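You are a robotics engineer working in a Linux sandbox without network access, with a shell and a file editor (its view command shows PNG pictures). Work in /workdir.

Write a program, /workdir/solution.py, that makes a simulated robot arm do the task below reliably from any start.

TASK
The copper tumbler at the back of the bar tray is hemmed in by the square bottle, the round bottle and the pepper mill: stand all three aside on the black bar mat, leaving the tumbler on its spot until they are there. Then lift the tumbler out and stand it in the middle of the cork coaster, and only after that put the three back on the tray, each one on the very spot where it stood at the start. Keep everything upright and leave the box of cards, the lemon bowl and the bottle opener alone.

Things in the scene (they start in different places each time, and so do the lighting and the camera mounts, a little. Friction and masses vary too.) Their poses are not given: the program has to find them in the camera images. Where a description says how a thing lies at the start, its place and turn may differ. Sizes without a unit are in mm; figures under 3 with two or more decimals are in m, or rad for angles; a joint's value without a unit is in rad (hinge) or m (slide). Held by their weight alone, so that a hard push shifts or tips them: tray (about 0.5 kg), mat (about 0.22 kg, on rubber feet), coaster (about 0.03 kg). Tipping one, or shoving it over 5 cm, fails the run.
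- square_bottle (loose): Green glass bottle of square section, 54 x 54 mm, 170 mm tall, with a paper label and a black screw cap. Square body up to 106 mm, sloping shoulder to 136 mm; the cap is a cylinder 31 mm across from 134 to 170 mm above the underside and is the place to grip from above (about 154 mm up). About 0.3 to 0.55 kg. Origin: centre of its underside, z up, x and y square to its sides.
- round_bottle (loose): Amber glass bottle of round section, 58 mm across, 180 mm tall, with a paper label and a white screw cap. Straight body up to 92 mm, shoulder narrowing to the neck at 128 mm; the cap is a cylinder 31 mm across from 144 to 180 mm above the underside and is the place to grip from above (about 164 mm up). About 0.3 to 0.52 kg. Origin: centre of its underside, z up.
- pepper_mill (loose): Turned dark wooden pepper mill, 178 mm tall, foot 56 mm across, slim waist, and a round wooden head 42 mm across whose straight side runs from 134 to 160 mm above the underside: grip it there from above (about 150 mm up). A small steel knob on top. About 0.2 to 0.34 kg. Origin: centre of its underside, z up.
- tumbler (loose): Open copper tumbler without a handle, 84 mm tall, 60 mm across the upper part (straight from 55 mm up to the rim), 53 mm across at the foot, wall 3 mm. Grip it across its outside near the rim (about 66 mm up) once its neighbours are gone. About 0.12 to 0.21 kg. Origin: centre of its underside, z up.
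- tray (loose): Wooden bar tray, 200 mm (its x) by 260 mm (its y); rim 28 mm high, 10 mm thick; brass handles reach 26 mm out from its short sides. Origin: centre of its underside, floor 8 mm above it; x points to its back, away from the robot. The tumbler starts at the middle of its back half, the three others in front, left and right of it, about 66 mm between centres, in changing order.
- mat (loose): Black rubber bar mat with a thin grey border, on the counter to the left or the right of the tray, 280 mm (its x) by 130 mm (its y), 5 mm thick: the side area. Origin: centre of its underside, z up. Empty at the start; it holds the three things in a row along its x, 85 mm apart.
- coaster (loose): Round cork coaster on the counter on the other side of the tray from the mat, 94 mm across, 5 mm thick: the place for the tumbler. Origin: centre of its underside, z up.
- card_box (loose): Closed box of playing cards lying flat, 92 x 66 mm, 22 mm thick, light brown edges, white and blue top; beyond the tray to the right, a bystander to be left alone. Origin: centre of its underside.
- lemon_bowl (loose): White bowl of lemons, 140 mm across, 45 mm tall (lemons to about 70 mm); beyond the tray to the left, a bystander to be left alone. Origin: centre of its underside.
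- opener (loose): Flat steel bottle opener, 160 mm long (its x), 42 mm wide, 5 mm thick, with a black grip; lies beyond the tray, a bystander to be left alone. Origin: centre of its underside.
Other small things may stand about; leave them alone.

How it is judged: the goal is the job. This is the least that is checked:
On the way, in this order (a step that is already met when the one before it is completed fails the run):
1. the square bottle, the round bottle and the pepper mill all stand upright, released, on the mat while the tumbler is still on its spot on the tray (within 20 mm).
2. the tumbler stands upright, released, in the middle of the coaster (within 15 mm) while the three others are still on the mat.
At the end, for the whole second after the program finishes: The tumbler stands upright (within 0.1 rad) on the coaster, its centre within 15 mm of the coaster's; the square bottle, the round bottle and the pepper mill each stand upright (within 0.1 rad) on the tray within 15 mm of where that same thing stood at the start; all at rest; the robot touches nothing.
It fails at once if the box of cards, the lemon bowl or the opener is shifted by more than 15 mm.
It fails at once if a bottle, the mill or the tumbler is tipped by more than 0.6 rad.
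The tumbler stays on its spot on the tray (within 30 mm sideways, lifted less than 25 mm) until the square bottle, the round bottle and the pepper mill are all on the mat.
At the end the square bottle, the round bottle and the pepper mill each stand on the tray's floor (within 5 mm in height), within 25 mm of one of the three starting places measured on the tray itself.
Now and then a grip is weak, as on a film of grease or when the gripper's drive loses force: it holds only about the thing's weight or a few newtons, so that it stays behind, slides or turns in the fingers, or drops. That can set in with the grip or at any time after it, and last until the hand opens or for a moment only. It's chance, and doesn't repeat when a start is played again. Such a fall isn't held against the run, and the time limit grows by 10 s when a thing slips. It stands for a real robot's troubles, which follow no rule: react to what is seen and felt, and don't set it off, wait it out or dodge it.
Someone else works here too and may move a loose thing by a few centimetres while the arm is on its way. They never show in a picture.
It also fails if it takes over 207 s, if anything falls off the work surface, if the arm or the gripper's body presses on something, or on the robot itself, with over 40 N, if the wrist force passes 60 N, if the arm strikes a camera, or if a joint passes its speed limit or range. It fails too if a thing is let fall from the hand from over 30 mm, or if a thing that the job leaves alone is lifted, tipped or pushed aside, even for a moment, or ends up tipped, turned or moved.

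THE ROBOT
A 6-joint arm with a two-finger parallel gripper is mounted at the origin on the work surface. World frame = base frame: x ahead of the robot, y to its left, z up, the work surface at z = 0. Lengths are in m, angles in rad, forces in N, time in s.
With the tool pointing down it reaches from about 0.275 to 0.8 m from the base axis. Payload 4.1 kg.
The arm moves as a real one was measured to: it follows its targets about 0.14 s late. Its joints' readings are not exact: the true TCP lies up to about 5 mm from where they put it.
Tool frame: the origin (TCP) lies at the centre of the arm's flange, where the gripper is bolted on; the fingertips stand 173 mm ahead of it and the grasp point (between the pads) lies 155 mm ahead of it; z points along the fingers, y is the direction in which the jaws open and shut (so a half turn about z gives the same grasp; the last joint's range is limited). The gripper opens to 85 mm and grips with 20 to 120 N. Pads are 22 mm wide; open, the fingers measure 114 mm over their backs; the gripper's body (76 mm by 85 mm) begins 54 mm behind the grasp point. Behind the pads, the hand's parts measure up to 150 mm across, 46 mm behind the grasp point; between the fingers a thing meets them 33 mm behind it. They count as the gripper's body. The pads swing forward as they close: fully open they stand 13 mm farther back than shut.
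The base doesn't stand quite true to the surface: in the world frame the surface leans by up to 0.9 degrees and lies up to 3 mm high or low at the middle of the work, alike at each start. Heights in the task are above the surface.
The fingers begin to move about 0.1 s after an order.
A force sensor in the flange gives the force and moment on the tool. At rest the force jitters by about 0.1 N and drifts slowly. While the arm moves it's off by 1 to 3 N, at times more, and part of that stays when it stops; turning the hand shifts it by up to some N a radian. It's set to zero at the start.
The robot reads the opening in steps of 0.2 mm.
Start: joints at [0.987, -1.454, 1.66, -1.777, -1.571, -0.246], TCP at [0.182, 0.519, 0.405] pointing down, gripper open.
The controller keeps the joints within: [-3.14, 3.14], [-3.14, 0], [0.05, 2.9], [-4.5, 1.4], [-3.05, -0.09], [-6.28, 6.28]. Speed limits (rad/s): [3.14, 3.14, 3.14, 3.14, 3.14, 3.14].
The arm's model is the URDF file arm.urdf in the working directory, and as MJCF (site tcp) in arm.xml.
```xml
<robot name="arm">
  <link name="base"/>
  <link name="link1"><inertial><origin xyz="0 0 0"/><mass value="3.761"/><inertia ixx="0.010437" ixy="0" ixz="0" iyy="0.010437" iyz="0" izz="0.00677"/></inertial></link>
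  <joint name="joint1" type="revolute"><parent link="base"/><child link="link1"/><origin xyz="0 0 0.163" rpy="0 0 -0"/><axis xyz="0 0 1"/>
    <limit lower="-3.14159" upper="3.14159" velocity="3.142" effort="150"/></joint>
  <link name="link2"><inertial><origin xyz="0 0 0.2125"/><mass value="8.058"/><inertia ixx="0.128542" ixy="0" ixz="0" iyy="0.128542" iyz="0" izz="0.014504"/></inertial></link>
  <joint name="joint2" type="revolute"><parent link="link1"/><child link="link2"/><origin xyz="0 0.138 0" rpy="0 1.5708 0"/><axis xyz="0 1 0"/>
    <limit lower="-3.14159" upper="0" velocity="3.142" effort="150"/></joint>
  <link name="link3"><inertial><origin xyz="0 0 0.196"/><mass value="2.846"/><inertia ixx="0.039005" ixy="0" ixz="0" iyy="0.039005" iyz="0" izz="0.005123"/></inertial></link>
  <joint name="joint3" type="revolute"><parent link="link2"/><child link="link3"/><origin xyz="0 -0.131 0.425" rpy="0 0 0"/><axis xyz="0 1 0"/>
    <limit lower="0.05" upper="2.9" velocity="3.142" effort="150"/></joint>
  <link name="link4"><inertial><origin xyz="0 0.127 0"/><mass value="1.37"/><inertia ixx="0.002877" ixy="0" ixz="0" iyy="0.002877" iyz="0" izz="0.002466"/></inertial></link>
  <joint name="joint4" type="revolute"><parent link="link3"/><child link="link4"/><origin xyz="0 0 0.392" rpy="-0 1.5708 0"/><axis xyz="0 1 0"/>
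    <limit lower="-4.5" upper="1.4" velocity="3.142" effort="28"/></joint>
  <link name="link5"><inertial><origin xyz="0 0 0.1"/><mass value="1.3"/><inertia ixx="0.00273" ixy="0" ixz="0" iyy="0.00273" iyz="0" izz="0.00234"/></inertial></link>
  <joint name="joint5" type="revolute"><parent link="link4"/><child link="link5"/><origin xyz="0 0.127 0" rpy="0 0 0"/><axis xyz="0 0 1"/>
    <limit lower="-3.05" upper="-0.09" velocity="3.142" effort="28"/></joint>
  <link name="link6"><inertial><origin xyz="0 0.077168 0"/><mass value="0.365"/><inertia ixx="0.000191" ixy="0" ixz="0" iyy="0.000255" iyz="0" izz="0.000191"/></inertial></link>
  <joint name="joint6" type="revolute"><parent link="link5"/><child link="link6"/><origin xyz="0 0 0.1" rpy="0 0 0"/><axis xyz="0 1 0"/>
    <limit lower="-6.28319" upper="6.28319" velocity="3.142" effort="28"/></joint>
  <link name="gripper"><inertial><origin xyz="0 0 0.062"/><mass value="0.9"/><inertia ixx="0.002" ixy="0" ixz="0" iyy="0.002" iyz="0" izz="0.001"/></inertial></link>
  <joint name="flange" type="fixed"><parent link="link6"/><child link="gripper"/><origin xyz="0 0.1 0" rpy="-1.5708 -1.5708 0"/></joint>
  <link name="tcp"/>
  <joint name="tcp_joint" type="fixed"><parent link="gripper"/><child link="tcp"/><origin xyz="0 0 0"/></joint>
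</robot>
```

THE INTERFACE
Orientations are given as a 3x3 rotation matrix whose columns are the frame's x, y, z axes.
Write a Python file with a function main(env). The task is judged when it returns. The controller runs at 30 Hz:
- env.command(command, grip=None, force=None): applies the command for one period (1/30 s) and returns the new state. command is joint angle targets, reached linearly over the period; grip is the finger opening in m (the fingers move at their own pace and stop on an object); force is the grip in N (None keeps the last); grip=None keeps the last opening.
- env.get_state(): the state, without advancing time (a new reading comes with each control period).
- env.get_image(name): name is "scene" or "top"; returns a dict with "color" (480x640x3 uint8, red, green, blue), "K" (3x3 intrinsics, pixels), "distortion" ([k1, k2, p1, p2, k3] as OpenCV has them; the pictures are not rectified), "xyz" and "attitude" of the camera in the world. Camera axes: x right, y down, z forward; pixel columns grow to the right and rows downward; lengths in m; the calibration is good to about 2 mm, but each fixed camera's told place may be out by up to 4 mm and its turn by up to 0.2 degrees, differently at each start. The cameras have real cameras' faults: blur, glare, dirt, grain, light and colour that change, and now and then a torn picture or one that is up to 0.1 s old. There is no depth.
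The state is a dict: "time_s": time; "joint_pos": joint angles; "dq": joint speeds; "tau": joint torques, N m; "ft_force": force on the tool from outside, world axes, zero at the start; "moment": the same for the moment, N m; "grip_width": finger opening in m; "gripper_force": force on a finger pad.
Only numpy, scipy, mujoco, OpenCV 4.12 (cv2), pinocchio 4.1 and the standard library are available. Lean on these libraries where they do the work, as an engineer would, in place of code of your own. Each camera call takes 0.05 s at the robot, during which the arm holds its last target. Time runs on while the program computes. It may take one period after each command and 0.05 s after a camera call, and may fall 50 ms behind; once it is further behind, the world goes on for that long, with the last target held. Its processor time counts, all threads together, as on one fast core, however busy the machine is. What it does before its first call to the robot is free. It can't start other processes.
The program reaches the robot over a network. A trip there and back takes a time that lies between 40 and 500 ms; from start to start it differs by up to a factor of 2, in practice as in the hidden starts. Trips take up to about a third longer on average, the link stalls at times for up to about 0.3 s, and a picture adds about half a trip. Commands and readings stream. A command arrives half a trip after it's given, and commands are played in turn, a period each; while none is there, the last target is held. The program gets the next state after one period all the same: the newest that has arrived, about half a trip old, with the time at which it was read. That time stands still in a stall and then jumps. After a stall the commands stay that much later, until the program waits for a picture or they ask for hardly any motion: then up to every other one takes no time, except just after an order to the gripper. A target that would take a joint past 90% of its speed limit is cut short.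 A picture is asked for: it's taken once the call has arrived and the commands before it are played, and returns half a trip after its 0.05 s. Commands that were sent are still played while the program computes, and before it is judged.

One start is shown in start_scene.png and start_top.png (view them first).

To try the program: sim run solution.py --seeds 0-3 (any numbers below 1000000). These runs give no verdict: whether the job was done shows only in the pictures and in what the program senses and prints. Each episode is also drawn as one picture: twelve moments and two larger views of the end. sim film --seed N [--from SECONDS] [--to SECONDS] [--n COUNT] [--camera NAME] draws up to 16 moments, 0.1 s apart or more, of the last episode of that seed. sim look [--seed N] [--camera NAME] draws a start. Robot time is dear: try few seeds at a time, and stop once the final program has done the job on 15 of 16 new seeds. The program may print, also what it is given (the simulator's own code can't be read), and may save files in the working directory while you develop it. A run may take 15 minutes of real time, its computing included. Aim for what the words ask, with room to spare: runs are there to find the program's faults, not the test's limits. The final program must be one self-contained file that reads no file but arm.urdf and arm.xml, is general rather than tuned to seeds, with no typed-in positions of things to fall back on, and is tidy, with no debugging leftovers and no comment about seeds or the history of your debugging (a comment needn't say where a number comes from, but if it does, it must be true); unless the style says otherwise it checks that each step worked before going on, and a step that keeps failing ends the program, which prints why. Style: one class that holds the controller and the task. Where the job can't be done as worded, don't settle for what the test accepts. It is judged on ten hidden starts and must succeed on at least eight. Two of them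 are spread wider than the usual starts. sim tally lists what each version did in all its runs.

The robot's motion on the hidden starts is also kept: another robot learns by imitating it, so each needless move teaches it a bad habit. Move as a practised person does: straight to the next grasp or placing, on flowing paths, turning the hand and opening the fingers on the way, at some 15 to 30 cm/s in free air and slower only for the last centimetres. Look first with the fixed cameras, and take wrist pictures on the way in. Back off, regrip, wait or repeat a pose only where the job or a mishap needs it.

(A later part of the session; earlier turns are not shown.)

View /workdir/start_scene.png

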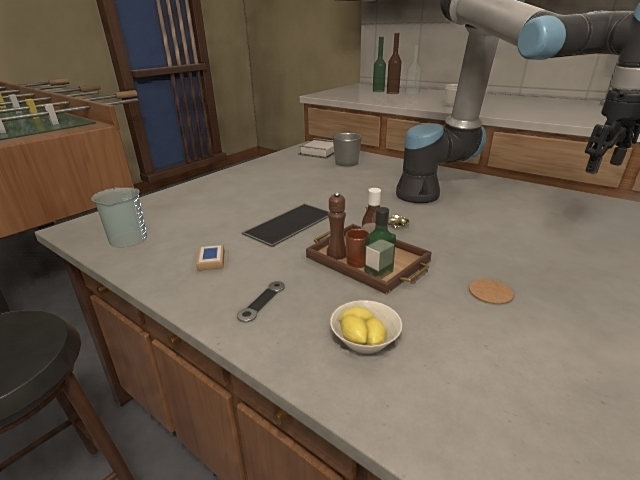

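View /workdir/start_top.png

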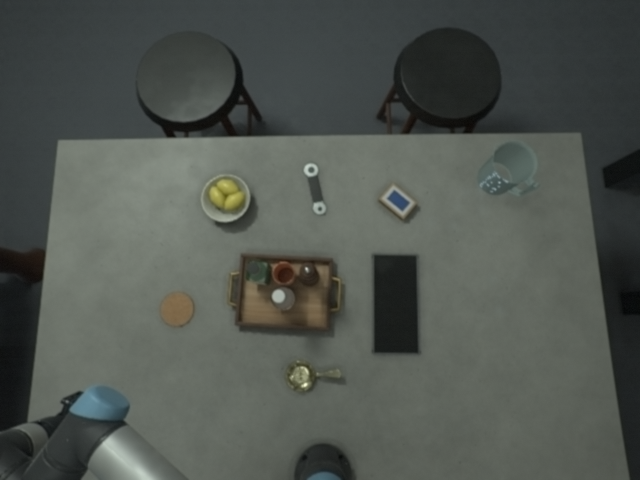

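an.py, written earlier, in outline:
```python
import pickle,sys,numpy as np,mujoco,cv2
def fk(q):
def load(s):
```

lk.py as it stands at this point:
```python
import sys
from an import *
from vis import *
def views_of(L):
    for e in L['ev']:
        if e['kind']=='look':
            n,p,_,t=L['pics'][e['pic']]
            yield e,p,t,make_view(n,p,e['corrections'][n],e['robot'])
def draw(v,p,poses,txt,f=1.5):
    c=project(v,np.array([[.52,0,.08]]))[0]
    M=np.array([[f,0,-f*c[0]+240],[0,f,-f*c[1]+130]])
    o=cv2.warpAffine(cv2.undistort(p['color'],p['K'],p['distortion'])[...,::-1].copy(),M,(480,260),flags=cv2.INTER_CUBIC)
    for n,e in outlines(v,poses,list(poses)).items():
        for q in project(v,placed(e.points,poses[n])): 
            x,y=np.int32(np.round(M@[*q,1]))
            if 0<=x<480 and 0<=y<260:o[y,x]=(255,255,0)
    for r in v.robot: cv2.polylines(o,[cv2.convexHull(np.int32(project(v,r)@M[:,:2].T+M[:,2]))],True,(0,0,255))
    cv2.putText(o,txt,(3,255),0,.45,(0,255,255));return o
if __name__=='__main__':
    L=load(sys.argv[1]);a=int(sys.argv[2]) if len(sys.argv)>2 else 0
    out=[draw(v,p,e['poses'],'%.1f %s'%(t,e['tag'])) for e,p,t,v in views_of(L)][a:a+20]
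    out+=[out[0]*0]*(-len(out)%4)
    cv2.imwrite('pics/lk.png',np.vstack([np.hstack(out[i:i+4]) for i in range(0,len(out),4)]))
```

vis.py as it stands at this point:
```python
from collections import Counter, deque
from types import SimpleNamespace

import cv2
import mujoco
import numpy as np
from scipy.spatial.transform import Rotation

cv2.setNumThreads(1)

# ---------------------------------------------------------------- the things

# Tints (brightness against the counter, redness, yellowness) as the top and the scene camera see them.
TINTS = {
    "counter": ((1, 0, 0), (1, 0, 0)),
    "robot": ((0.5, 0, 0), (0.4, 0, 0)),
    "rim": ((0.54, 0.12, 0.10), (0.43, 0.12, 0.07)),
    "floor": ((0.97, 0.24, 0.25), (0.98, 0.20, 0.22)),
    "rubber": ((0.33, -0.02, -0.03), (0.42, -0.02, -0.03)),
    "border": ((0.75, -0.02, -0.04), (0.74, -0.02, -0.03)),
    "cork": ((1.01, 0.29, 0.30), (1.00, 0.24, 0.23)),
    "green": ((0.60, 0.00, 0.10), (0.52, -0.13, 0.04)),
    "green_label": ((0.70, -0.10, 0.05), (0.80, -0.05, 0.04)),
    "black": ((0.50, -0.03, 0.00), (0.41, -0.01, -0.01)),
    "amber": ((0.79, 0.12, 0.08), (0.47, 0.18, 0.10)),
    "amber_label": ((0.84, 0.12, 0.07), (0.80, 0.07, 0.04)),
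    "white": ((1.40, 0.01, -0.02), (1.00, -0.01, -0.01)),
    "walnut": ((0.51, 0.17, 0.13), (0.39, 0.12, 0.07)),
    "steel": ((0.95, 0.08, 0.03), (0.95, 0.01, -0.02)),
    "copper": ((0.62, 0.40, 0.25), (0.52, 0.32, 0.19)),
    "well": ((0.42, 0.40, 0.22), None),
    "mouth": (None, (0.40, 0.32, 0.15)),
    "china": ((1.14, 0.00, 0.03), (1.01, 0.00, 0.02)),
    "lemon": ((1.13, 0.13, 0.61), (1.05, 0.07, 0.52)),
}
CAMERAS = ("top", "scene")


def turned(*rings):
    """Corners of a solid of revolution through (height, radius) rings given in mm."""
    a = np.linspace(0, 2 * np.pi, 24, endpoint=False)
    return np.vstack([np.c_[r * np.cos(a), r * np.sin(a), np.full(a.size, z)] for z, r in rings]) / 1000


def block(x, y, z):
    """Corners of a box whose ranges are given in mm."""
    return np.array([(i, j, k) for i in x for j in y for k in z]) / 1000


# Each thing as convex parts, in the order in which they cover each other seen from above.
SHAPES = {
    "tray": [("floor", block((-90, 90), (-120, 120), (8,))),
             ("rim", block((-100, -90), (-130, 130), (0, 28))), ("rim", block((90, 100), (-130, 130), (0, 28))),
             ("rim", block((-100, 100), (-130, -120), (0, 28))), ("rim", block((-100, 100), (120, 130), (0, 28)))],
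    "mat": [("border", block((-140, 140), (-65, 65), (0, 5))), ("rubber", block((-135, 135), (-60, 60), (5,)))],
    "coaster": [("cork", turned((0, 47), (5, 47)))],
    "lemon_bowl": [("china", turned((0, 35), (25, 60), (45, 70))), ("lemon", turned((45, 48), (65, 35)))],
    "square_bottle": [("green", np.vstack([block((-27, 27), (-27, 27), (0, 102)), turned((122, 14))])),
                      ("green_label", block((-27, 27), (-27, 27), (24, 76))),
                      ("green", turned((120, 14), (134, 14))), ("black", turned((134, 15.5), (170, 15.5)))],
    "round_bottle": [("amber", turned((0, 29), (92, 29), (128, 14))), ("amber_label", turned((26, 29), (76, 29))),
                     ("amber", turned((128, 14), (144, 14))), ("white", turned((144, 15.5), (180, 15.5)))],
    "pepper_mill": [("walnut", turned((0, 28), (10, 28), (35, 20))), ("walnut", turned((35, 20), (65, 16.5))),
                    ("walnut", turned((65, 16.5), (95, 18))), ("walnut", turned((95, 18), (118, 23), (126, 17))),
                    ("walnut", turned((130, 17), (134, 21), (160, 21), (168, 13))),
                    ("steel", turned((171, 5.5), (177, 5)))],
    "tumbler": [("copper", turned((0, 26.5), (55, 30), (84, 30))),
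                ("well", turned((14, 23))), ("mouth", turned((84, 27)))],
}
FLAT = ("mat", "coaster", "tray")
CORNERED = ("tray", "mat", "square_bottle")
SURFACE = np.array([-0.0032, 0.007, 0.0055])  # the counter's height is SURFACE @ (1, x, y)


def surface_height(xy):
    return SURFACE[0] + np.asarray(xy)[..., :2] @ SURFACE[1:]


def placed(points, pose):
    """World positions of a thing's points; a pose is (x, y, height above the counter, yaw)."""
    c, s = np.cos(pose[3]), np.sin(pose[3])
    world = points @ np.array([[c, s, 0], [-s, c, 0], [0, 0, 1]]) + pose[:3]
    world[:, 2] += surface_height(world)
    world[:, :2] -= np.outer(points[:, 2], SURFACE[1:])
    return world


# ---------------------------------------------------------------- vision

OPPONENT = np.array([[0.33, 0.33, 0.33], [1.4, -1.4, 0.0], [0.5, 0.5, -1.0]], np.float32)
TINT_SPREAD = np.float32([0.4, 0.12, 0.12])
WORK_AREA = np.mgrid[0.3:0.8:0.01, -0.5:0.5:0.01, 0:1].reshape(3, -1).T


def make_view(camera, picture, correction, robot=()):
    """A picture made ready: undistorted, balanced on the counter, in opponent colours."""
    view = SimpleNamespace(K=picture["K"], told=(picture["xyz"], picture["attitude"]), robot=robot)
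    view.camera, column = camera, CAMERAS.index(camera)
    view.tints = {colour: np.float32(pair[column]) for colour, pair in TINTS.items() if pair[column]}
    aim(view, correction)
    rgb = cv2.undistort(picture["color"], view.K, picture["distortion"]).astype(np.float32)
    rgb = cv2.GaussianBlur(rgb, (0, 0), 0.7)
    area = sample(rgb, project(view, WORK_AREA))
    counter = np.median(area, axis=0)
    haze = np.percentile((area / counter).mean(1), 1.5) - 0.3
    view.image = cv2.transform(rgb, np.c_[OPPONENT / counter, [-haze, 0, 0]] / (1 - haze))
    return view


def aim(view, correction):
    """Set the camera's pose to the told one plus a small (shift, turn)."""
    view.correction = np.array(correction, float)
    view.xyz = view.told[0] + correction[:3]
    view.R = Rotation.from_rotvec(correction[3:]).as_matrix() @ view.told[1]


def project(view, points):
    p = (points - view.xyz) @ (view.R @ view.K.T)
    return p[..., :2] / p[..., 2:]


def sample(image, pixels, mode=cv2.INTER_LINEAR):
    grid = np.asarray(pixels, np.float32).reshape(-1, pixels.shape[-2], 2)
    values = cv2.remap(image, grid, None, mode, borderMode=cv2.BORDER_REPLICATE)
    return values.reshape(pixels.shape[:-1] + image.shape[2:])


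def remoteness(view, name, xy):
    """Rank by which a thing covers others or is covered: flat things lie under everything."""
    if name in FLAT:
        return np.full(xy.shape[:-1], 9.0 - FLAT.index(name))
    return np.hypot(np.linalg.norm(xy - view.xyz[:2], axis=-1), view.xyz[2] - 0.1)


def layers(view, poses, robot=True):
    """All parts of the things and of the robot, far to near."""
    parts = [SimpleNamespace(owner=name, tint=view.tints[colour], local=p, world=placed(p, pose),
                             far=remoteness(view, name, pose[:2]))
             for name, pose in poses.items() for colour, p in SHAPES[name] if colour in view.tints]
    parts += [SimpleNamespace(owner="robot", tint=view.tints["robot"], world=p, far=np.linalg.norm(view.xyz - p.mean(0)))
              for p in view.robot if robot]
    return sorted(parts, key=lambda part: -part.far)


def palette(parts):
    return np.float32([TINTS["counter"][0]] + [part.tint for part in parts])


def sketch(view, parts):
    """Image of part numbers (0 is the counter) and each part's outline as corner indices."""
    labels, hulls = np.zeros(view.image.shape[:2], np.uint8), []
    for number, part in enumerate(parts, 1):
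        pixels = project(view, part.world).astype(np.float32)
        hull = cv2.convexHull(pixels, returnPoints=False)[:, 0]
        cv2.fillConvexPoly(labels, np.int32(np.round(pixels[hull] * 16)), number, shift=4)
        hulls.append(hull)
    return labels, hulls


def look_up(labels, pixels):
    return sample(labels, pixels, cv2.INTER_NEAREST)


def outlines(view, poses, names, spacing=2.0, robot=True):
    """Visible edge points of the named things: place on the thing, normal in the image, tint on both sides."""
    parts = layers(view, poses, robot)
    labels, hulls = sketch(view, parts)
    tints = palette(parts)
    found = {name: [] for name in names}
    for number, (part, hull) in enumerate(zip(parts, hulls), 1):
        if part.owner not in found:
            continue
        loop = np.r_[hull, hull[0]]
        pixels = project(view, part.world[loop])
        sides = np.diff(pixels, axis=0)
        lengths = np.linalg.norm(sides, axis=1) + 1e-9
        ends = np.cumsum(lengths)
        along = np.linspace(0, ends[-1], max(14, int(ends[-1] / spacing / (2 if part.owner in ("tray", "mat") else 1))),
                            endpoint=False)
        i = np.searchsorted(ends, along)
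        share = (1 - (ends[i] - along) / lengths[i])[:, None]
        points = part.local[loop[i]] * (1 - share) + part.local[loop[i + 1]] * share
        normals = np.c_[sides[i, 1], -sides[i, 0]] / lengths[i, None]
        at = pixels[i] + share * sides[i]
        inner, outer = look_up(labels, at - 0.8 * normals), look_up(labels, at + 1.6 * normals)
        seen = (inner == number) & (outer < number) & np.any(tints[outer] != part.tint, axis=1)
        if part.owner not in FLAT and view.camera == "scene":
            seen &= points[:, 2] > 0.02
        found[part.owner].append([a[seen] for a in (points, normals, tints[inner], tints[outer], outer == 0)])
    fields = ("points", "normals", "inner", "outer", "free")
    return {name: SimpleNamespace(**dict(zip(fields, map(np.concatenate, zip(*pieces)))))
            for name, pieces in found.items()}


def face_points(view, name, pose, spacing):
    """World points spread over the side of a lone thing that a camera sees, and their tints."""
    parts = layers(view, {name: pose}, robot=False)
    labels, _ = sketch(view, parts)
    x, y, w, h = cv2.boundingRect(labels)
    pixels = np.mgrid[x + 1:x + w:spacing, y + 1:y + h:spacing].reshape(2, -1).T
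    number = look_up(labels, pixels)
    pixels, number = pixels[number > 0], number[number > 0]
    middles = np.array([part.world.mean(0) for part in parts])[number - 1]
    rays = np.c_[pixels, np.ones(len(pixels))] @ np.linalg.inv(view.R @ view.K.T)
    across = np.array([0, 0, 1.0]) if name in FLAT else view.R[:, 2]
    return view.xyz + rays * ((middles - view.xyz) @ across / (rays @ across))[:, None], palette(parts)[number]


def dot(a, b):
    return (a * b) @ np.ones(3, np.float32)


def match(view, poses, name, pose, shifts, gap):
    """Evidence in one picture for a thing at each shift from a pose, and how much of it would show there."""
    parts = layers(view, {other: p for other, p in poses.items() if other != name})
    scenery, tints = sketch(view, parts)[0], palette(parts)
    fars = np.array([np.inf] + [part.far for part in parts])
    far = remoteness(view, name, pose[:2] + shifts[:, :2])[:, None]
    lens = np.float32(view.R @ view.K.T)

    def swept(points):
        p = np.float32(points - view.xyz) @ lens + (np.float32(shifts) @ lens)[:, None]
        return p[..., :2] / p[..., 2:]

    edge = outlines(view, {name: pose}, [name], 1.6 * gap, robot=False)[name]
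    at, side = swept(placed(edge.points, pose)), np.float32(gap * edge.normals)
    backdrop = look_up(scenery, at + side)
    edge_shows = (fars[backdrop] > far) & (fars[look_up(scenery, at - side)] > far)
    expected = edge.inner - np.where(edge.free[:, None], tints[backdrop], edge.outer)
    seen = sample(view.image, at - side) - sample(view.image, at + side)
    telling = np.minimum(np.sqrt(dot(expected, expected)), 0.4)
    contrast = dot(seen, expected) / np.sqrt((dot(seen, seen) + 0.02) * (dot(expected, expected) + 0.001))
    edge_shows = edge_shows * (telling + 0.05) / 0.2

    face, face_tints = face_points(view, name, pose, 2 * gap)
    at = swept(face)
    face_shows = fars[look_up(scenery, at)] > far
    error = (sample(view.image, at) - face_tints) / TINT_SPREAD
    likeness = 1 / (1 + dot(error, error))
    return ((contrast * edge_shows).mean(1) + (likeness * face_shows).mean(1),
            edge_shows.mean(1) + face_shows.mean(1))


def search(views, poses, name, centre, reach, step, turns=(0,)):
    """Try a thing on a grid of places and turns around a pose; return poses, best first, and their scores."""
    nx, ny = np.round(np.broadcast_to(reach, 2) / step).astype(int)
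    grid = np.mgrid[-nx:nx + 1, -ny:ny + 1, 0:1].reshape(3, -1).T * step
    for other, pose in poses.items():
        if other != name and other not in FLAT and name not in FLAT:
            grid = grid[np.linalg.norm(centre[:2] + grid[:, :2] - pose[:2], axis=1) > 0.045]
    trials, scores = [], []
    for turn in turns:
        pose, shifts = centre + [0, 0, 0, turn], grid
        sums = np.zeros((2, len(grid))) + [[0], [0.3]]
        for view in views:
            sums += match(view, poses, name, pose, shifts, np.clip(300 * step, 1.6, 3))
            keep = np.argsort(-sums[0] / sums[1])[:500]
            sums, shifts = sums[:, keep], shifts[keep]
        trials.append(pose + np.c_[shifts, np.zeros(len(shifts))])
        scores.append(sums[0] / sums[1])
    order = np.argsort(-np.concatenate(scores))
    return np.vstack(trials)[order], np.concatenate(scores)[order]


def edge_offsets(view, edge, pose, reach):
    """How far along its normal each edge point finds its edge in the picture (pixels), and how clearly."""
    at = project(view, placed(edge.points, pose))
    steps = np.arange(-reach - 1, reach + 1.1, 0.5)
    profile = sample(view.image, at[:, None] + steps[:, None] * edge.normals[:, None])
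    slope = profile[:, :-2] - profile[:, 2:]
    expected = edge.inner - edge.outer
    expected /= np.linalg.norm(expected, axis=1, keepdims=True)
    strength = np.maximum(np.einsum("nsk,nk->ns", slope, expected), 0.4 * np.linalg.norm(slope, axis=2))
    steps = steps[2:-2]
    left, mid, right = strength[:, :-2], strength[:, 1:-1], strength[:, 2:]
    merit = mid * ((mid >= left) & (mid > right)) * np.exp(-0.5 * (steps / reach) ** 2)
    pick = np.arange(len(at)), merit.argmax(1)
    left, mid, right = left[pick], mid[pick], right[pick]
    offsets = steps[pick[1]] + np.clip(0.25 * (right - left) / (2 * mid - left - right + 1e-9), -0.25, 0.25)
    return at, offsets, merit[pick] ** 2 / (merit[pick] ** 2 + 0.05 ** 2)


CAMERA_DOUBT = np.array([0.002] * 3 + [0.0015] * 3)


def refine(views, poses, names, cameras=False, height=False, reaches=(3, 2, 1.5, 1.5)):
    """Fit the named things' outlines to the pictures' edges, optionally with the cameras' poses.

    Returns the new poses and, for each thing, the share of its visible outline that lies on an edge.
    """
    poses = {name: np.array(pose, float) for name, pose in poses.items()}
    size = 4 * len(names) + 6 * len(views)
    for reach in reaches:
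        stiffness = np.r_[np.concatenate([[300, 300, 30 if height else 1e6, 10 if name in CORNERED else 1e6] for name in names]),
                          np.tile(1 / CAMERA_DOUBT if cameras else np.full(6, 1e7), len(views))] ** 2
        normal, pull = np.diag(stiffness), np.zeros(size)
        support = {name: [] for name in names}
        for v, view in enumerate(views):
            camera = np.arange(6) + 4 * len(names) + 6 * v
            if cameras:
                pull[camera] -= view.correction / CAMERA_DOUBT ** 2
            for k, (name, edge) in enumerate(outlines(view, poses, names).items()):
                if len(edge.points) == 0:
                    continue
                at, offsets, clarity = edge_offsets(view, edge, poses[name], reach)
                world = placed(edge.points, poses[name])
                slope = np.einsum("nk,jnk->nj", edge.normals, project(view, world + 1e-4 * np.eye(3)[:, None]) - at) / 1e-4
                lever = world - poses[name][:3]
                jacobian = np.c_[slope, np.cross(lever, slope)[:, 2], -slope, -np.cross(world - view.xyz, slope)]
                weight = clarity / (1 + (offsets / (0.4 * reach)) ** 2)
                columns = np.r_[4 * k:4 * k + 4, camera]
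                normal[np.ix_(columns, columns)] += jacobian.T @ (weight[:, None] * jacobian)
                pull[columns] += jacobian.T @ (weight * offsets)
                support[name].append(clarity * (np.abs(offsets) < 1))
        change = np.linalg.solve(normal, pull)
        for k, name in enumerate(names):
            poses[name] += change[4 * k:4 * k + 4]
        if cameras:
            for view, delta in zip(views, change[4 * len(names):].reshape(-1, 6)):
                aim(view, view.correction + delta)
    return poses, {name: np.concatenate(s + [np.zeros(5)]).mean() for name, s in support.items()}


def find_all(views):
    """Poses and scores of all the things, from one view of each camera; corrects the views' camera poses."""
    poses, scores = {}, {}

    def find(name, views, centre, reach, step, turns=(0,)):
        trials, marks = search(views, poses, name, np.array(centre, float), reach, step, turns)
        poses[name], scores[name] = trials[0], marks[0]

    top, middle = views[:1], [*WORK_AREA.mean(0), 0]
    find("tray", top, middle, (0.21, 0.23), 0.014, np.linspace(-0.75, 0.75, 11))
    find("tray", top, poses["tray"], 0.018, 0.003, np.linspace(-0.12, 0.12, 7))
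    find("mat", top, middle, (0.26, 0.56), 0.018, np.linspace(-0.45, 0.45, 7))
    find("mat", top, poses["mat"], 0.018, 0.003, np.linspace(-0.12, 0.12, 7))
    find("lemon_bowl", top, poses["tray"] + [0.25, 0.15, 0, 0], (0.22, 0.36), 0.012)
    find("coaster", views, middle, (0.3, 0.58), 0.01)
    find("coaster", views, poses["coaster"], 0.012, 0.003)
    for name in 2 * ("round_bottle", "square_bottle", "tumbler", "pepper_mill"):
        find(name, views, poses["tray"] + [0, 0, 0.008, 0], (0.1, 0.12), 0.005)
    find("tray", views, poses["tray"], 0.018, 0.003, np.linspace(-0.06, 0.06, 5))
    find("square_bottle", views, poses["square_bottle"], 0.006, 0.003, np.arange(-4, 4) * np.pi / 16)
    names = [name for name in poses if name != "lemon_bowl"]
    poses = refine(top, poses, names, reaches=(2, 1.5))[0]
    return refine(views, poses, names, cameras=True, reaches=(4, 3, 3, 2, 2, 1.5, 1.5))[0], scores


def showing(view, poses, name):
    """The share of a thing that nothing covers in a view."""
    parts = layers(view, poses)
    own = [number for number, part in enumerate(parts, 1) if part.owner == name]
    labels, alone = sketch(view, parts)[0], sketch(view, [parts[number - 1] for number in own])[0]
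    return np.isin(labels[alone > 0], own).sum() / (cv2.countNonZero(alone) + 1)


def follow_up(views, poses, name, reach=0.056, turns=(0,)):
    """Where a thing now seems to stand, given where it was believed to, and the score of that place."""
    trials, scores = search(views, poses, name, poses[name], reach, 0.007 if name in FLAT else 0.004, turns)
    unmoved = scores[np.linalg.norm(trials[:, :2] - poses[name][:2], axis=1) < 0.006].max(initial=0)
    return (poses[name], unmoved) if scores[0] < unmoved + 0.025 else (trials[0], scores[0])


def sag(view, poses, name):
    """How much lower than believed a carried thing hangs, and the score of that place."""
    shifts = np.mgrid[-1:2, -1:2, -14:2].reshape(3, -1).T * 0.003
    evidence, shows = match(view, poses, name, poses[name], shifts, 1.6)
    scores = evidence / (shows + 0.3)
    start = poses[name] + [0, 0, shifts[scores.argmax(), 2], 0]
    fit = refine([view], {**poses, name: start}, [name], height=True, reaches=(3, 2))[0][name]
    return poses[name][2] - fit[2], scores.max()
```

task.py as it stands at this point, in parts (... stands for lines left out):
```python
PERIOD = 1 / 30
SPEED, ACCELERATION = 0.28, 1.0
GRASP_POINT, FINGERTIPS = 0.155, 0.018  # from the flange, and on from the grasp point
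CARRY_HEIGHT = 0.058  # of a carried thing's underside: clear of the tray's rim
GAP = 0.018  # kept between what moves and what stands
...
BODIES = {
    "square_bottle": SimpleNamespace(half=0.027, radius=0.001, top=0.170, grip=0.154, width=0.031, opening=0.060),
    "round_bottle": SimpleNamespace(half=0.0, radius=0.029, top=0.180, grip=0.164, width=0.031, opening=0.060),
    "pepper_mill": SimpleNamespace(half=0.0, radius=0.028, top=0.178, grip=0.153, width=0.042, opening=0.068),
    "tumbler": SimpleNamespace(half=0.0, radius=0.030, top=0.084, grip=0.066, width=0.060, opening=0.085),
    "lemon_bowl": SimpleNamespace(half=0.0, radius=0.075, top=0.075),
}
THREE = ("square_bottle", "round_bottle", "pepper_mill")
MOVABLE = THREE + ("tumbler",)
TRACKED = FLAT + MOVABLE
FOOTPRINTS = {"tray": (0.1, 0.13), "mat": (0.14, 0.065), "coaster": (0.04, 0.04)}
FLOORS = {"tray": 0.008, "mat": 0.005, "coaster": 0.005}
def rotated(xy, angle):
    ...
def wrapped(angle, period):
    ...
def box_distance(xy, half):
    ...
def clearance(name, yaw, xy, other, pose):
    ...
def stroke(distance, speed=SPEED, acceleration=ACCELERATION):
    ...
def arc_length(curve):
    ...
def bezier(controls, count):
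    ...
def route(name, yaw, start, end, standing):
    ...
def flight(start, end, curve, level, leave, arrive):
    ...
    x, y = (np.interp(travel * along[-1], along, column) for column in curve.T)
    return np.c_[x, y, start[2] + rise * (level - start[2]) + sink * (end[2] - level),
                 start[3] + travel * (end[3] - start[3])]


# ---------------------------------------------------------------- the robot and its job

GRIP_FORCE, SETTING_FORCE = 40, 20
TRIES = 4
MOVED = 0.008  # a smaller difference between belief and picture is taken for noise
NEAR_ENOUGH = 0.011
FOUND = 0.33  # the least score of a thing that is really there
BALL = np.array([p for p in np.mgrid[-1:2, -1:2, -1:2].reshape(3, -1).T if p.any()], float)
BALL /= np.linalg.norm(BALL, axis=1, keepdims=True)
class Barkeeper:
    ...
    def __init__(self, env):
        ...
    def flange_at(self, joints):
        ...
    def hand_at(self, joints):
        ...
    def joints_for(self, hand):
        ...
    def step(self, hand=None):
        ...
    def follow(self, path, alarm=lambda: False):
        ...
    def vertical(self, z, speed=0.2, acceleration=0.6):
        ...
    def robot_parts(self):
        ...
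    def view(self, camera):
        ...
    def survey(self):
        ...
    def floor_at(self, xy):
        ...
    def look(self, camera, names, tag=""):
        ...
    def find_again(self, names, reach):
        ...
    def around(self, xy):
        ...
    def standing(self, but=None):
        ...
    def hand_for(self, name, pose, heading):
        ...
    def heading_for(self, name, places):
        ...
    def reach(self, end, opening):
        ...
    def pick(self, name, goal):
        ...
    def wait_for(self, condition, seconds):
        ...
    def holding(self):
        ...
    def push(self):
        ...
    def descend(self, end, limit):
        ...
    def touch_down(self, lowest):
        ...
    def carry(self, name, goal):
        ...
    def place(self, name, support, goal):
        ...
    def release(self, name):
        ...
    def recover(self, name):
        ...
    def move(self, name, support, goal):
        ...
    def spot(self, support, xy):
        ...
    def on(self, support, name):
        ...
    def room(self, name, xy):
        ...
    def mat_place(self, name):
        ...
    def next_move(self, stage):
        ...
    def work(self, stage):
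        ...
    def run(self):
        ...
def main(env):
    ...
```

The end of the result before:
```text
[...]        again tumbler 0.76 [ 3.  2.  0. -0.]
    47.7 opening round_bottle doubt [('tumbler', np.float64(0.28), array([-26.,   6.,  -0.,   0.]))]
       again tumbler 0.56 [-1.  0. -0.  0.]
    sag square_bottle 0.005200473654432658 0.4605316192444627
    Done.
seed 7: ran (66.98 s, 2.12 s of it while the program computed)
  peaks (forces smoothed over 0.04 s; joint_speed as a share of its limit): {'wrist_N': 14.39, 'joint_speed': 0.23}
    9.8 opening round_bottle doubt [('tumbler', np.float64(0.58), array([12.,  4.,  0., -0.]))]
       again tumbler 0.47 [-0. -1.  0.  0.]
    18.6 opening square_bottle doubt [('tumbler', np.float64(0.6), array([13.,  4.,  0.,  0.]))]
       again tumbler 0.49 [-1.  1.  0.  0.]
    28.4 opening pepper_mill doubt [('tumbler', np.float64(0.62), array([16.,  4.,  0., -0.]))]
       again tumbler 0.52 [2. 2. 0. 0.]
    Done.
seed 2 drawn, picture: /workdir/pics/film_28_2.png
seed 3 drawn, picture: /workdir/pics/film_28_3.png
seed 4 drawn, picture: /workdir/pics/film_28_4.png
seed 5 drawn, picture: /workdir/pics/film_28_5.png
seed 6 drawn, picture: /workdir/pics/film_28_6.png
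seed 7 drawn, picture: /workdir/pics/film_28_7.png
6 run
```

```bash
cd /workdir; cat > crop.py <<'E'
from lk import *
def crop(v,p,poses,n,txt,half=30,f=5,dz=.05):
    c=project(v,placed(np.array([[0,0,dz]]),poses[n]))[0]
    M=np.array([[f,0,-f*(c[0]-half)],[0,f,-f*(c[1]-half)]],float)
    o=cv2.warpAffine(cv2.undistort(p['color'],p['K'],p['distortion'])[...,::-1].copy(),M,(2*half*f,2*half*f),flags=cv2.INTER_CUBIC)
    for k,e in outlines(v,poses,list(poses)).items():
        for q in project(v,placed(e.points,poses[k])): cv2.circle(o,tuple(np.int32((M@[*q,1])*4)),3,(255,255,0),-1,shift=2)
    cv2.putText(o,txt,(3,12),0,.45,(0,255,255));return o
def sheet(out,w=6):
    out=out+[out[0]*0]*(-len(out)%w)
    cv2.imwrite('pics/lk.png',np.vstack([np.hstack(out[i:i+w]) for i in range(0,len(out),w)]))
if __name__=='__main__':
  rows=[[],[],[],[]]
  for s in range(2,8):
    V=list(views_of(load(s)))
    for r,k,h,f in ((0,3,20,7.5),(1,11,20,7.5),(2,14,30,5),(3,-4,20,7.5)):
        e,p,t,v=V[k];rows[r].append(crop(v,p,e['poses'],'tumbler','%d %s'%(s,e['tag']),h,5 if h==30 else 7)); rows[r][-1]=cv2.resize(rows[r][-1],(300,300))
  sheet(sum(rows,[]))
E
python crop.py
```

View /workdir/pics/lk.png

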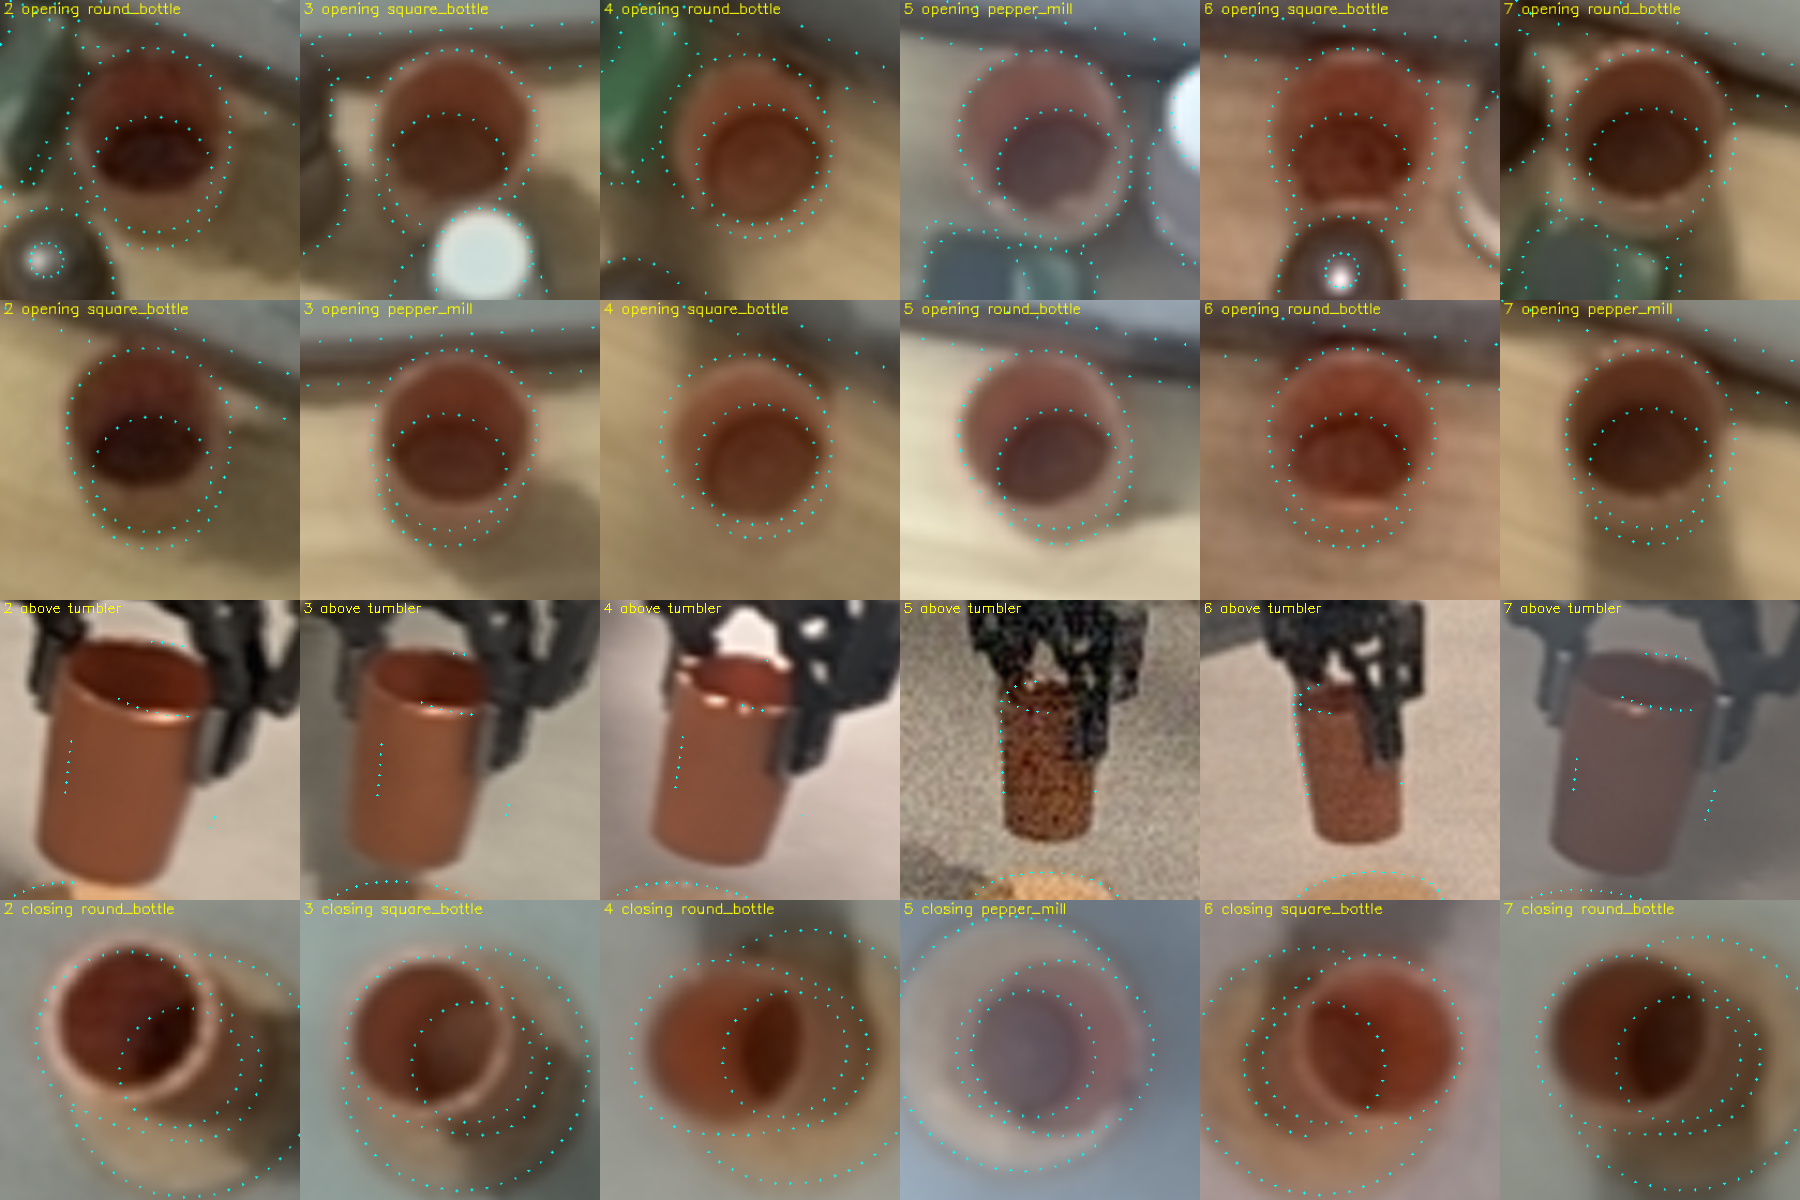

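```bash
cd /workdir; python - <<'E'
s=open('vis.py').read()
s=s.replace('''    "copper": ((0.62, 0.40, 0.25), (0.52, 0.32, 0.19)),
    "well": ((0.42, 0.40, 0.22), None),
    "mouth": (None, (0.40, 0.32, 0.15)),
''','''    "copper": ((0.70, 0.33, 0.24), (0.52, 0.32, 0.19)),
    "mouth": ((0.48, 0.41, 0.22), (0.40, 0.33, 0.16)),
''').replace('''(84, 30))),
                ("well", turned((14, 23))), ("mouth"''','''(84, 30))), ("mouth"''')
s=s.replace(" if pair[column]}","}").replace(" if colour in view.tints]","]")
s=s.replace('''        if part.owner not in FLAT and view.camera == "scene":
            seen &= points[:, 2] > 0.02
''','''        if part.owner not in FLAT and view.camera == "scene" and 0.006 < poses[part.owner][2] < 0.01:
            seen &= points[:, 2] > 0.02  # the tray's rim may hide the foot
''')
s=s.replace("np.mgrid[-1:2, -1:2, -14:2]","np.mgrid[-2:3, -2:3, -14:2]")
s=s.replace('''    start = poses[name] + [0, 0, shifts[scores.argmax(), 2], 0]
    fit = refine([view], {**poses, name: start}, [name], height=True, reaches=(3, 2))[0][name]
    return poses[name][2] - fit[2], scores.max()
''','''    start = poses[name] + [*shifts[scores.argmax()], 0]
    fit = refine([view], {**poses, name: start}, [name], height=True, reaches=(3, 2))[0][name]
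    ray = fit[:3] + [0, 0, 0.07] - view.xyz
    nearest = fit[:3] + ray * ((poses[name] - fit)[:2] @ ray[:2]) / (ray[:2] @ ray[:2])
    return poses[name][2] - nearest[2], scores.max()
''')
open('vis.py','w').write(s)
E
cat > t6.py <<'E'
from lk import *
src=open('vis.py').read()+open('task.py').read();G={};exec(src,G)
class E:
    def get_state(s): return dict(joint_pos=np.array([1,-1.4,1.6,-1.7,-1.57,0]),grip_width=.03)
B=G['Barkeeper'](E())
for s in sys.argv[1:]:
  L=load(s);o=[]
  for e,p,t,v in views_of(L):
    if e['tag'].startswith('above'):
        n=e['held'];P=dict(e['poses']);i=e['step'];r=[]
        for lag in (7,):
            P[n]=e['poses'][n]+[*(L['c'][i-1-lag]-L['c'][i-1])[:2],0,0]
            B.joints=L['steps'][i-1-lag][0];B.state=L['steps'][i][2];v.robot=B.robot_parts()
            lo,sc=sag(v,P,n);f=refine([v],P,[n],reaches=(5,3,2))[0][n];ray=P[n][:2]-v.xyz[:2];ray/=np.linalg.norm(ray)
            d=(f-P[n])[:2]
            o.append('%s %5.1f(%.2f) lat %4.1f'%(n[:3],lo*1e3,sc,(ray[0]*d[1]-ray[1]*d[0])*1e3))
  print(s,' | '.join(o))
E
python t6.py 2 3 4 5 6 7; python - <<'E'
from an import *
for s in (2,3):
  L=load(s);print([(e['kind'],e.get('tag',''),round(L['t'][e['step']],1)) for e in L['ev'][:9]])
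E
cat vis.py task.py > exp.py; cat >> exp.py <<'E'
def trace(*a,**k): pass
def main(env):
    b=Barkeeper(env);b.survey();b.heading=-1.57
    n='round_bottle'
    b.pick(n,lambda:b.poses[n]);b.force=20
    for _ in range(10): b.step()
    z=b.hand[2];o=[]
    for k in range(75):
        b.step(b.hand-[0,0,.0001*(k<60),0]);o.append(((z-b.hand_at(b.state['joint_pos'])[2])*1e3,b.push(),b.state['gripper_force']))
        if b.push()>45: break
    print(np.round(o[::3],1).T.tolist())
E
sim run exp.py --seeds 4-5
```

```text
2 rou  -4.3(0.58) lat  4.6 | pep  -4.0(0.75) lat  1.4 | squ  -7.2(0.66) lat -2.4 | tum   0.6(0.68) lat -3.2 | squ  -8.2(0.53) lat  1.1 | pep   2.5(0.66) lat -2.5 | rou   0.8(0.56) lat -3.2
3 squ  -2.7(0.61) lat  4.8 | rou  -4.1(0.54) lat  4.2 | pep  -3.8(0.71) lat  3.9 | tum  -1.7(0.61) lat -0.5 | pep   2.8(0.59) lat -0.5 | rou   0.1(0.62) lat -3.3 | squ   3.1(0.63) lat -1.6
4 rou  -4.6(0.67) lat  5.7 | pep  -3.8(0.76) lat  3.2 | squ  -4.1(0.54) lat  2.5 | tum  -2.5(0.72) lat -4.4 | squ   2.4(0.45) lat -0.0 | pep   0.1(0.70) lat -4.9 | rou  -0.8(0.62) lat -4.9
5 pep  -3.1(0.71) lat -3.6 | squ  -0.6(0.61) lat -2.3 | rou  -0.9(0.59) lat -2.2 | tum  -6.7(0.63) lat  3.7 | rou  -0.9(0.57) lat 12.1 | squ  -1.2(0.50) lat  7.6 | pep  -2.9(0.67) lat  8.5
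6 squ   0.6(0.53) lat -2.3 | pep  -0.7(0.60) lat -2.7 | rou  -0.7(0.64) lat -2.0 | tum  -5.3(0.66) lat  3.1 | rou  -4.1(0.66) lat 10.3 | pep  -3.9(0.69) lat  8.7 | squ  -3.3(0.45) lat  6.7
7 rou  -2.9(0.58) lat  4.4 | squ  -1.9(0.57) lat  2.9 | pep  -2.9(0.77) lat -1.3 | tum  -0.8(0.49) lat -4.7 | pep   2.4(0.68) lat -2.4 | squ   3.7(0.49) lat -4.6 | rou   0.7(0.51) lat -4.2
[('look', 'hover round_bottle', np.float64(4.3)), ('close', '', np.float64(5.1)), ('look', 'closing round_bottle', np.float64(5.7)), ('carry', '', np.float64(5.7)), ('look', 'above round_bottle', np.float64(7.5)), ('sag', '', np.float64(7.5)), ('lower', '', np.float64(7.5)), ('open', '', np.float64(8.8)), ('look', 'opening round_bottle', np.float64(9.6))]
[('look', 'hover square_bottle', np.float64(4.9)), ('close', '', np.float64(5.6)), ('look', 'closing square_bottle', np.float64(6.9)), ('again', '', np.float64(6.9)), ('carry', '', np.float64(6.9)), ('look', 'above square_bottle', np.float64(8.9)), ('sag', '', np.float64(8.9)), ('lower', '', np.float64(8.9)), ('open', '', np.float64(10.1))]
seed 4: ran (9.59 s, 1.24 s of it while the program computed)
  peaks (forces smoothed over 0.04 s; joint_speed as a share of its limit): {'wrist_N': 56.05, 'joint_speed': 0.22}
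  printed:
    4.2 hover round_bottle doubt [('tumbler', np.float64(0.66), array([ 8.,  9., -0., -0.]))]
       again tumbler 0.63 [ 9. 10.  0. -0.]
    6.0 closing round_bottle doubt [('square_bottle', np.float64(0.47), array([  9.,   4.,  -0., -91.]))]
       again square_bottle 0.54 [   2.    0.    0. -264.]
    [[-0.2, -0.2, -0.1, -0.1, -0.1, -0.0, 0.0, 0.1, 0.1, 0.2, 0.2, 0.3, 0.3, 0.4], [2.5, 2.8, 4.9, 8.0, 12.4, 15.6, 19.9, 24.1, 28.0, 31.4, 33.7, 38.6, 42.5, 43.9], [39.4, 39.4, 39.5, 39.7, 40.2, 40.5, 40.9, 41.2, 41.7, 42.0, 42.3, 42.7, 43.1, 43.3]]
seed 5: ran (9.55 s, 0.99 s of it while the program computed)
  peaks (forces smoothed over 0.04 s; joint_speed as a share of its limit): {'wrist_N': 52.29, 'joint_speed': 0.19}
  printed:
    [[-0.0, -0.0, -0.0, 0.0, 0.1, 0.2, 0.2, 0.2, 0.3, 0.3, 0.4, 0.4, 0.5, 0.5, 0.6, 0.6, 0.7, 0.8, 0.8], [0.6, 0.4, 1.1, 3.1, 5.6, 8.5, 11.4, 13.9, 16.8, 19.9, 23.1, 25.9, 28.3, 30.6, 34.6, 37.6, 39.0, 41.8, 45.0], [40.3, 40.3, 40.3, 40.5, 40.7, 41.0, 41.2, 41.5, 41.8, 42.1, 42.4, 42.6, 43.0, 43.1, 43.5, 43.8, 44.0, 44.1, 44.4]]
seed 4 drawn, picture: /workdir/pics/film_30_4.png
seed 5 drawn, picture: /workdir/pics/film_30_5.png
2 run
```

```bash
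cd /workdir; sed -i 's/^GRIP_FORCE, SETTING_FORCE = 40, 20/GRIP_FORCE, SETTING_FORCE = 20, 20/' exp.py; sed -i 's/range(75)/range(100)/; s/k<60/k<90/' exp.py; sim run exp.py --seeds 5-7 | grep -v drawn
sed -i 's/for lag in (7,)/for lag in (int(os.environ["LAG"]),)/; s/^from lk import \*/from lk import *\nimport os/' t6.py; for l in 4 5 9; do LAG=$l python t6.py 2 3 4 5 6 7;echo; done
```

```text
seed 5: ran (9.53 s, 0.79 s of it while the program computed)
  peaks (forces smoothed over 0.04 s; joint_speed as a share of its limit): {'wrist_N': 50.92, 'joint_speed': 0.19}
  printed:
    [[0.1, 0.0, 0.1, 0.1, 0.2, 0.2, 0.2, 0.3, 0.3, 0.5, 0.5, 0.6, 0.7, 0.7, 0.8, 0.9, 0.9, 1.0, 1.1, 1.2, 1.3], [-0.7, -0.5, -0.2, 2.0, 4.6, 7.5, 10.1, 12.5, 15.6, 18.1, 20.8, 23.7, 26.5, 28.6, 31.7, 33.3, 37.0, 39.0, 41.6, 43.5, 45.1], [22.0, 22.0, 22.0, 22.2, 22.4, 22.6, 22.8, 23.0, 23.2, 23.3, 23.5, 23.6, 23.8, 24.0, 24.2, 24.4, 24.6, 24.9, 25.1, 25.3, 25.5]]
seed 6: ran (10.4 s, 1.11 s of it while the program computed)
  peaks (forces smoothed over 0.04 s; joint_speed as a share of its limit): {'wrist_N': 48.64, 'joint_speed': 0.19}
  printed:
    [[-0.1, -0.1, -0.1, -0.1, -0.0, 0.0, 0.1, 0.1, 0.1, 0.2, 0.2, 0.3, 0.3, 0.4, 0.4, 0.5, 0.6, 0.7, 0.7, 0.8, 0.9, 1.0], [1.7, 1.5, 2.3, 4.0, 7.1, 9.6, 11.8, 14.2, 16.8, 18.8, 21.4, 24.1, 26.3, 28.8, 31.0, 32.9, 35.0, 35.4, 38.9, 40.4, 42.5, 44.0], [20.4, 20.4, 20.4, 20.6, 20.9, 21.1, 21.3, 21.6, 21.9, 22.1, 22.3, 22.6, 22.8, 23.1, 23.3, 23.5, 23.7, 24.0, 24.2, 24.4, 24.6, 24.8]]
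seed 7: ran (9.78 s, 0.87 s of it while the program computed)
  peaks (forces smoothed over 0.04 s; joint_speed as a share of its limit): {'wrist_N': 48.4, 'joint_speed': 0.21}
  printed:
    [[-0.1, -0.1, -0.1, -0.0, 0.0, 0.1, 0.1, 0.2, 0.2, 0.3, 0.3, 0.3, 0.4, 0.5, 0.6, 0.6, 0.8, 0.9, 1.1, 1.3], [0.8, 0.7, 0.5, 3.9, 6.4, 9.1, 12.6, 15.9, 18.8, 22.1, 25.1, 28.3, 29.4, 33.7, 35.6, 38.6, 39.9, 41.8, 44.1, 44.6], [20.0, 20.0, 20.0, 20.2, 20.5, 20.8, 21.1, 21.4, 21.8, 22.1, 22.4, 22.7, 22.8, 23.2, 23.4, 23.7, 24.0, 24.2, 24.6, 24.6]]
3 run
2 rou  -0.6(0.60) lat -0.8 | pep   0.3(0.76) lat -2.5 | squ  -7.1(0.64) lat -2.4 | tum   0.2(0.67) lat  7.2 | squ  -8.2(0.52) lat  1.3 | pep  -2.5(0.65) lat  2.6 | rou  -3.3(0.56) lat  3.3
3 squ   1.1(0.61) lat -0.2 | rou  -0.8(0.54) lat -1.0 | pep  -0.4(0.71) lat -1.3 | tum  -1.6(0.60) lat  9.8 | pep  -2.8(0.57) lat  3.3 | rou  -3.4(0.63) lat  3.3 | squ  -2.5(0.62) lat  3.7
4 rou  -2.0(0.68) lat -1.5 | pep  -0.7(0.78) lat -2.9 | squ  -0.2(0.55) lat -2.6 | tum  -1.4(0.73) lat  5.7 | squ  -2.4(0.43) lat  3.4 | pep  -2.7(0.70) lat  2.5 | rou  -3.7(0.61) lat  3.5
5 pep  -1.6(0.70) lat  6.2 | squ  -0.7(0.55) lat  5.5 | rou  -0.9(0.54) lat  8.1 | tum  -2.5(0.64) lat  1.2 | rou  -1.8(0.63) lat  2.2 | squ  -2.4(0.56) lat -0.1 | pep  -2.6(0.69) lat  1.1
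6 squ  -1.2(0.50) lat  4.4 | pep  -2.5(0.57) lat  6.9 | rou  -1.7(0.62) lat  7.9 | tum  -1.4(0.67) lat  0.3 | rou  -1.5(0.64) lat  0.9 | pep  -0.0(0.70) lat  0.7 | squ  -1.2(0.52) lat  0.9
7 rou   0.5(0.58) lat -1.5 | squ   1.1(0.57) lat -2.8 | pep   0.6(0.76) lat -4.3 | tum   0.1(0.49) lat  5.5 | pep  -2.8(0.68) lat  1.8 | squ   0.6(0.49) lat  2.2 | rou  -2.8(0.51) lat  3.0

2 rou  -1.5(0.60) lat  0.4 | pep  -0.9(0.75) lat -1.6 | squ  -7.1(0.65) lat -2.4 | tum   0.3(0.68) lat  4.8 | squ  -8.2(0.52) lat  1.2 | pep  -1.2(0.65) lat  1.4 | rou  -2.0(0.55) lat  1.8
3 squ   0.3(0.61) lat  1.0 | rou  -1.6(0.53) lat  0.2 | pep  -1.4(0.71) lat -0.1 | tum  -1.5(0.61) lat  7.5 | pep  -1.0(0.58) lat  2.4 | rou  -2.7(0.62) lat  1.8 | squ   0.0(0.63) lat  2.6
4 rou  -2.6(0.68) lat  0.2 | pep  -1.6(0.78) lat -1.5 | squ  -1.0(0.55) lat -1.4 | tum  -1.6(0.73) lat  3.3 | squ  -1.6(0.44) lat  2.6 | pep  -2.5(0.69) lat  0.8 | rou  -3.9(0.63) lat  1.6
5 pep  -1.8(0.71) lat  3.9 | squ  -0.6(0.60) lat  5.4 | rou  -1.0(0.57) lat  5.7 | tum  -3.5(0.63) lat  1.8 | rou  -1.6(0.63) lat  4.5 | squ  -2.6(0.58) lat  1.9 | pep  -2.4(0.69) lat  3.5
6 squ  -1.2(0.51) lat  2.5 | pep  -5.7(0.58) lat  4.7 | rou  -1.6(0.64) lat  5.6 | tum  -2.0(0.67) lat  0.9 | rou  -2.1(0.65) lat  3.1 | pep  -1.3(0.70) lat  2.5 | squ  -2.4(0.52) lat  2.3
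7 rou  -0.3(0.56) lat -0.1 | squ   0.2(0.58) lat -2.2 | pep  -0.2(0.77) lat -3.7 | tum  -0.1(0.49) lat  3.1 | pep  -1.3(0.69) lat  0.8 | squ   1.0(0.50) lat  0.5 | rou  -1.9(0.50) lat  1.3

2 rou  -7.9(0.51) lat 10.9 | pep  -9.0(0.72) lat  6.0 | squ  -7.3(0.67) lat -2.4 | tum   0.5(0.42) lat -13.2 | squ  -8.2(0.53) lat  1.2 | pep   8.6(0.67) lat -8.3 | rou   5.6(0.55) lat -10.6
3 squ  -5.8(0.50) lat 10.1 | rou  -7.5(0.47) lat 10.1 | pep  -8.1(0.67) lat  9.8 | tum  -1.5(0.55) lat -12.1 | pep   9.8(0.59) lat -4.8 | rou   4.7(0.61) lat -11.0 | squ   8.1(0.64) lat -7.9
4 rou  -6.8(0.47) lat 14.1 | pep  -7.7(0.74) lat 10.2 | squ  -5.0(0.45) lat  8.7 | tum  -4.5(0.44) lat -10.6 | squ   8.0(0.47) lat -4.0 | pep   2.6(0.63) lat -13.6 | rou   0.7(0.53) lat -11.6
5 pep  15.1(0.36) lat -1.4 | squ  -1.0(0.36) lat -4.5 | rou  15.1(0.37) lat -4.3 | tum -11.1(0.56) lat  6.6 | rou  -1.5(0.27) lat -1.9 | squ  -2.4(0.30) lat -1.7 | pep  -2.8(0.18) lat -0.6
6 squ   3.0(0.45) lat -2.8 | pep  -5.5(0.36) lat -0.2 | rou   0.7(0.41) lat -5.9 | tum -10.1(0.63) lat  6.3 | rou  -6.2(0.28) lat -2.6 | pep  -7.0(0.27) lat  0.6 | squ  -5.7(0.23) lat  1.5
7 rou  -6.2(0.53) lat 11.1 | squ  -3.1(0.48) lat  6.1 | pep  -7.4(0.76) lat  2.8 | tum  -2.1(0.26) lat -7.0 | pep   9.1(0.68) lat -7.0 | squ   6.4(0.39) lat -8.9 | rou   4.4(0.45) lat -12.4
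```

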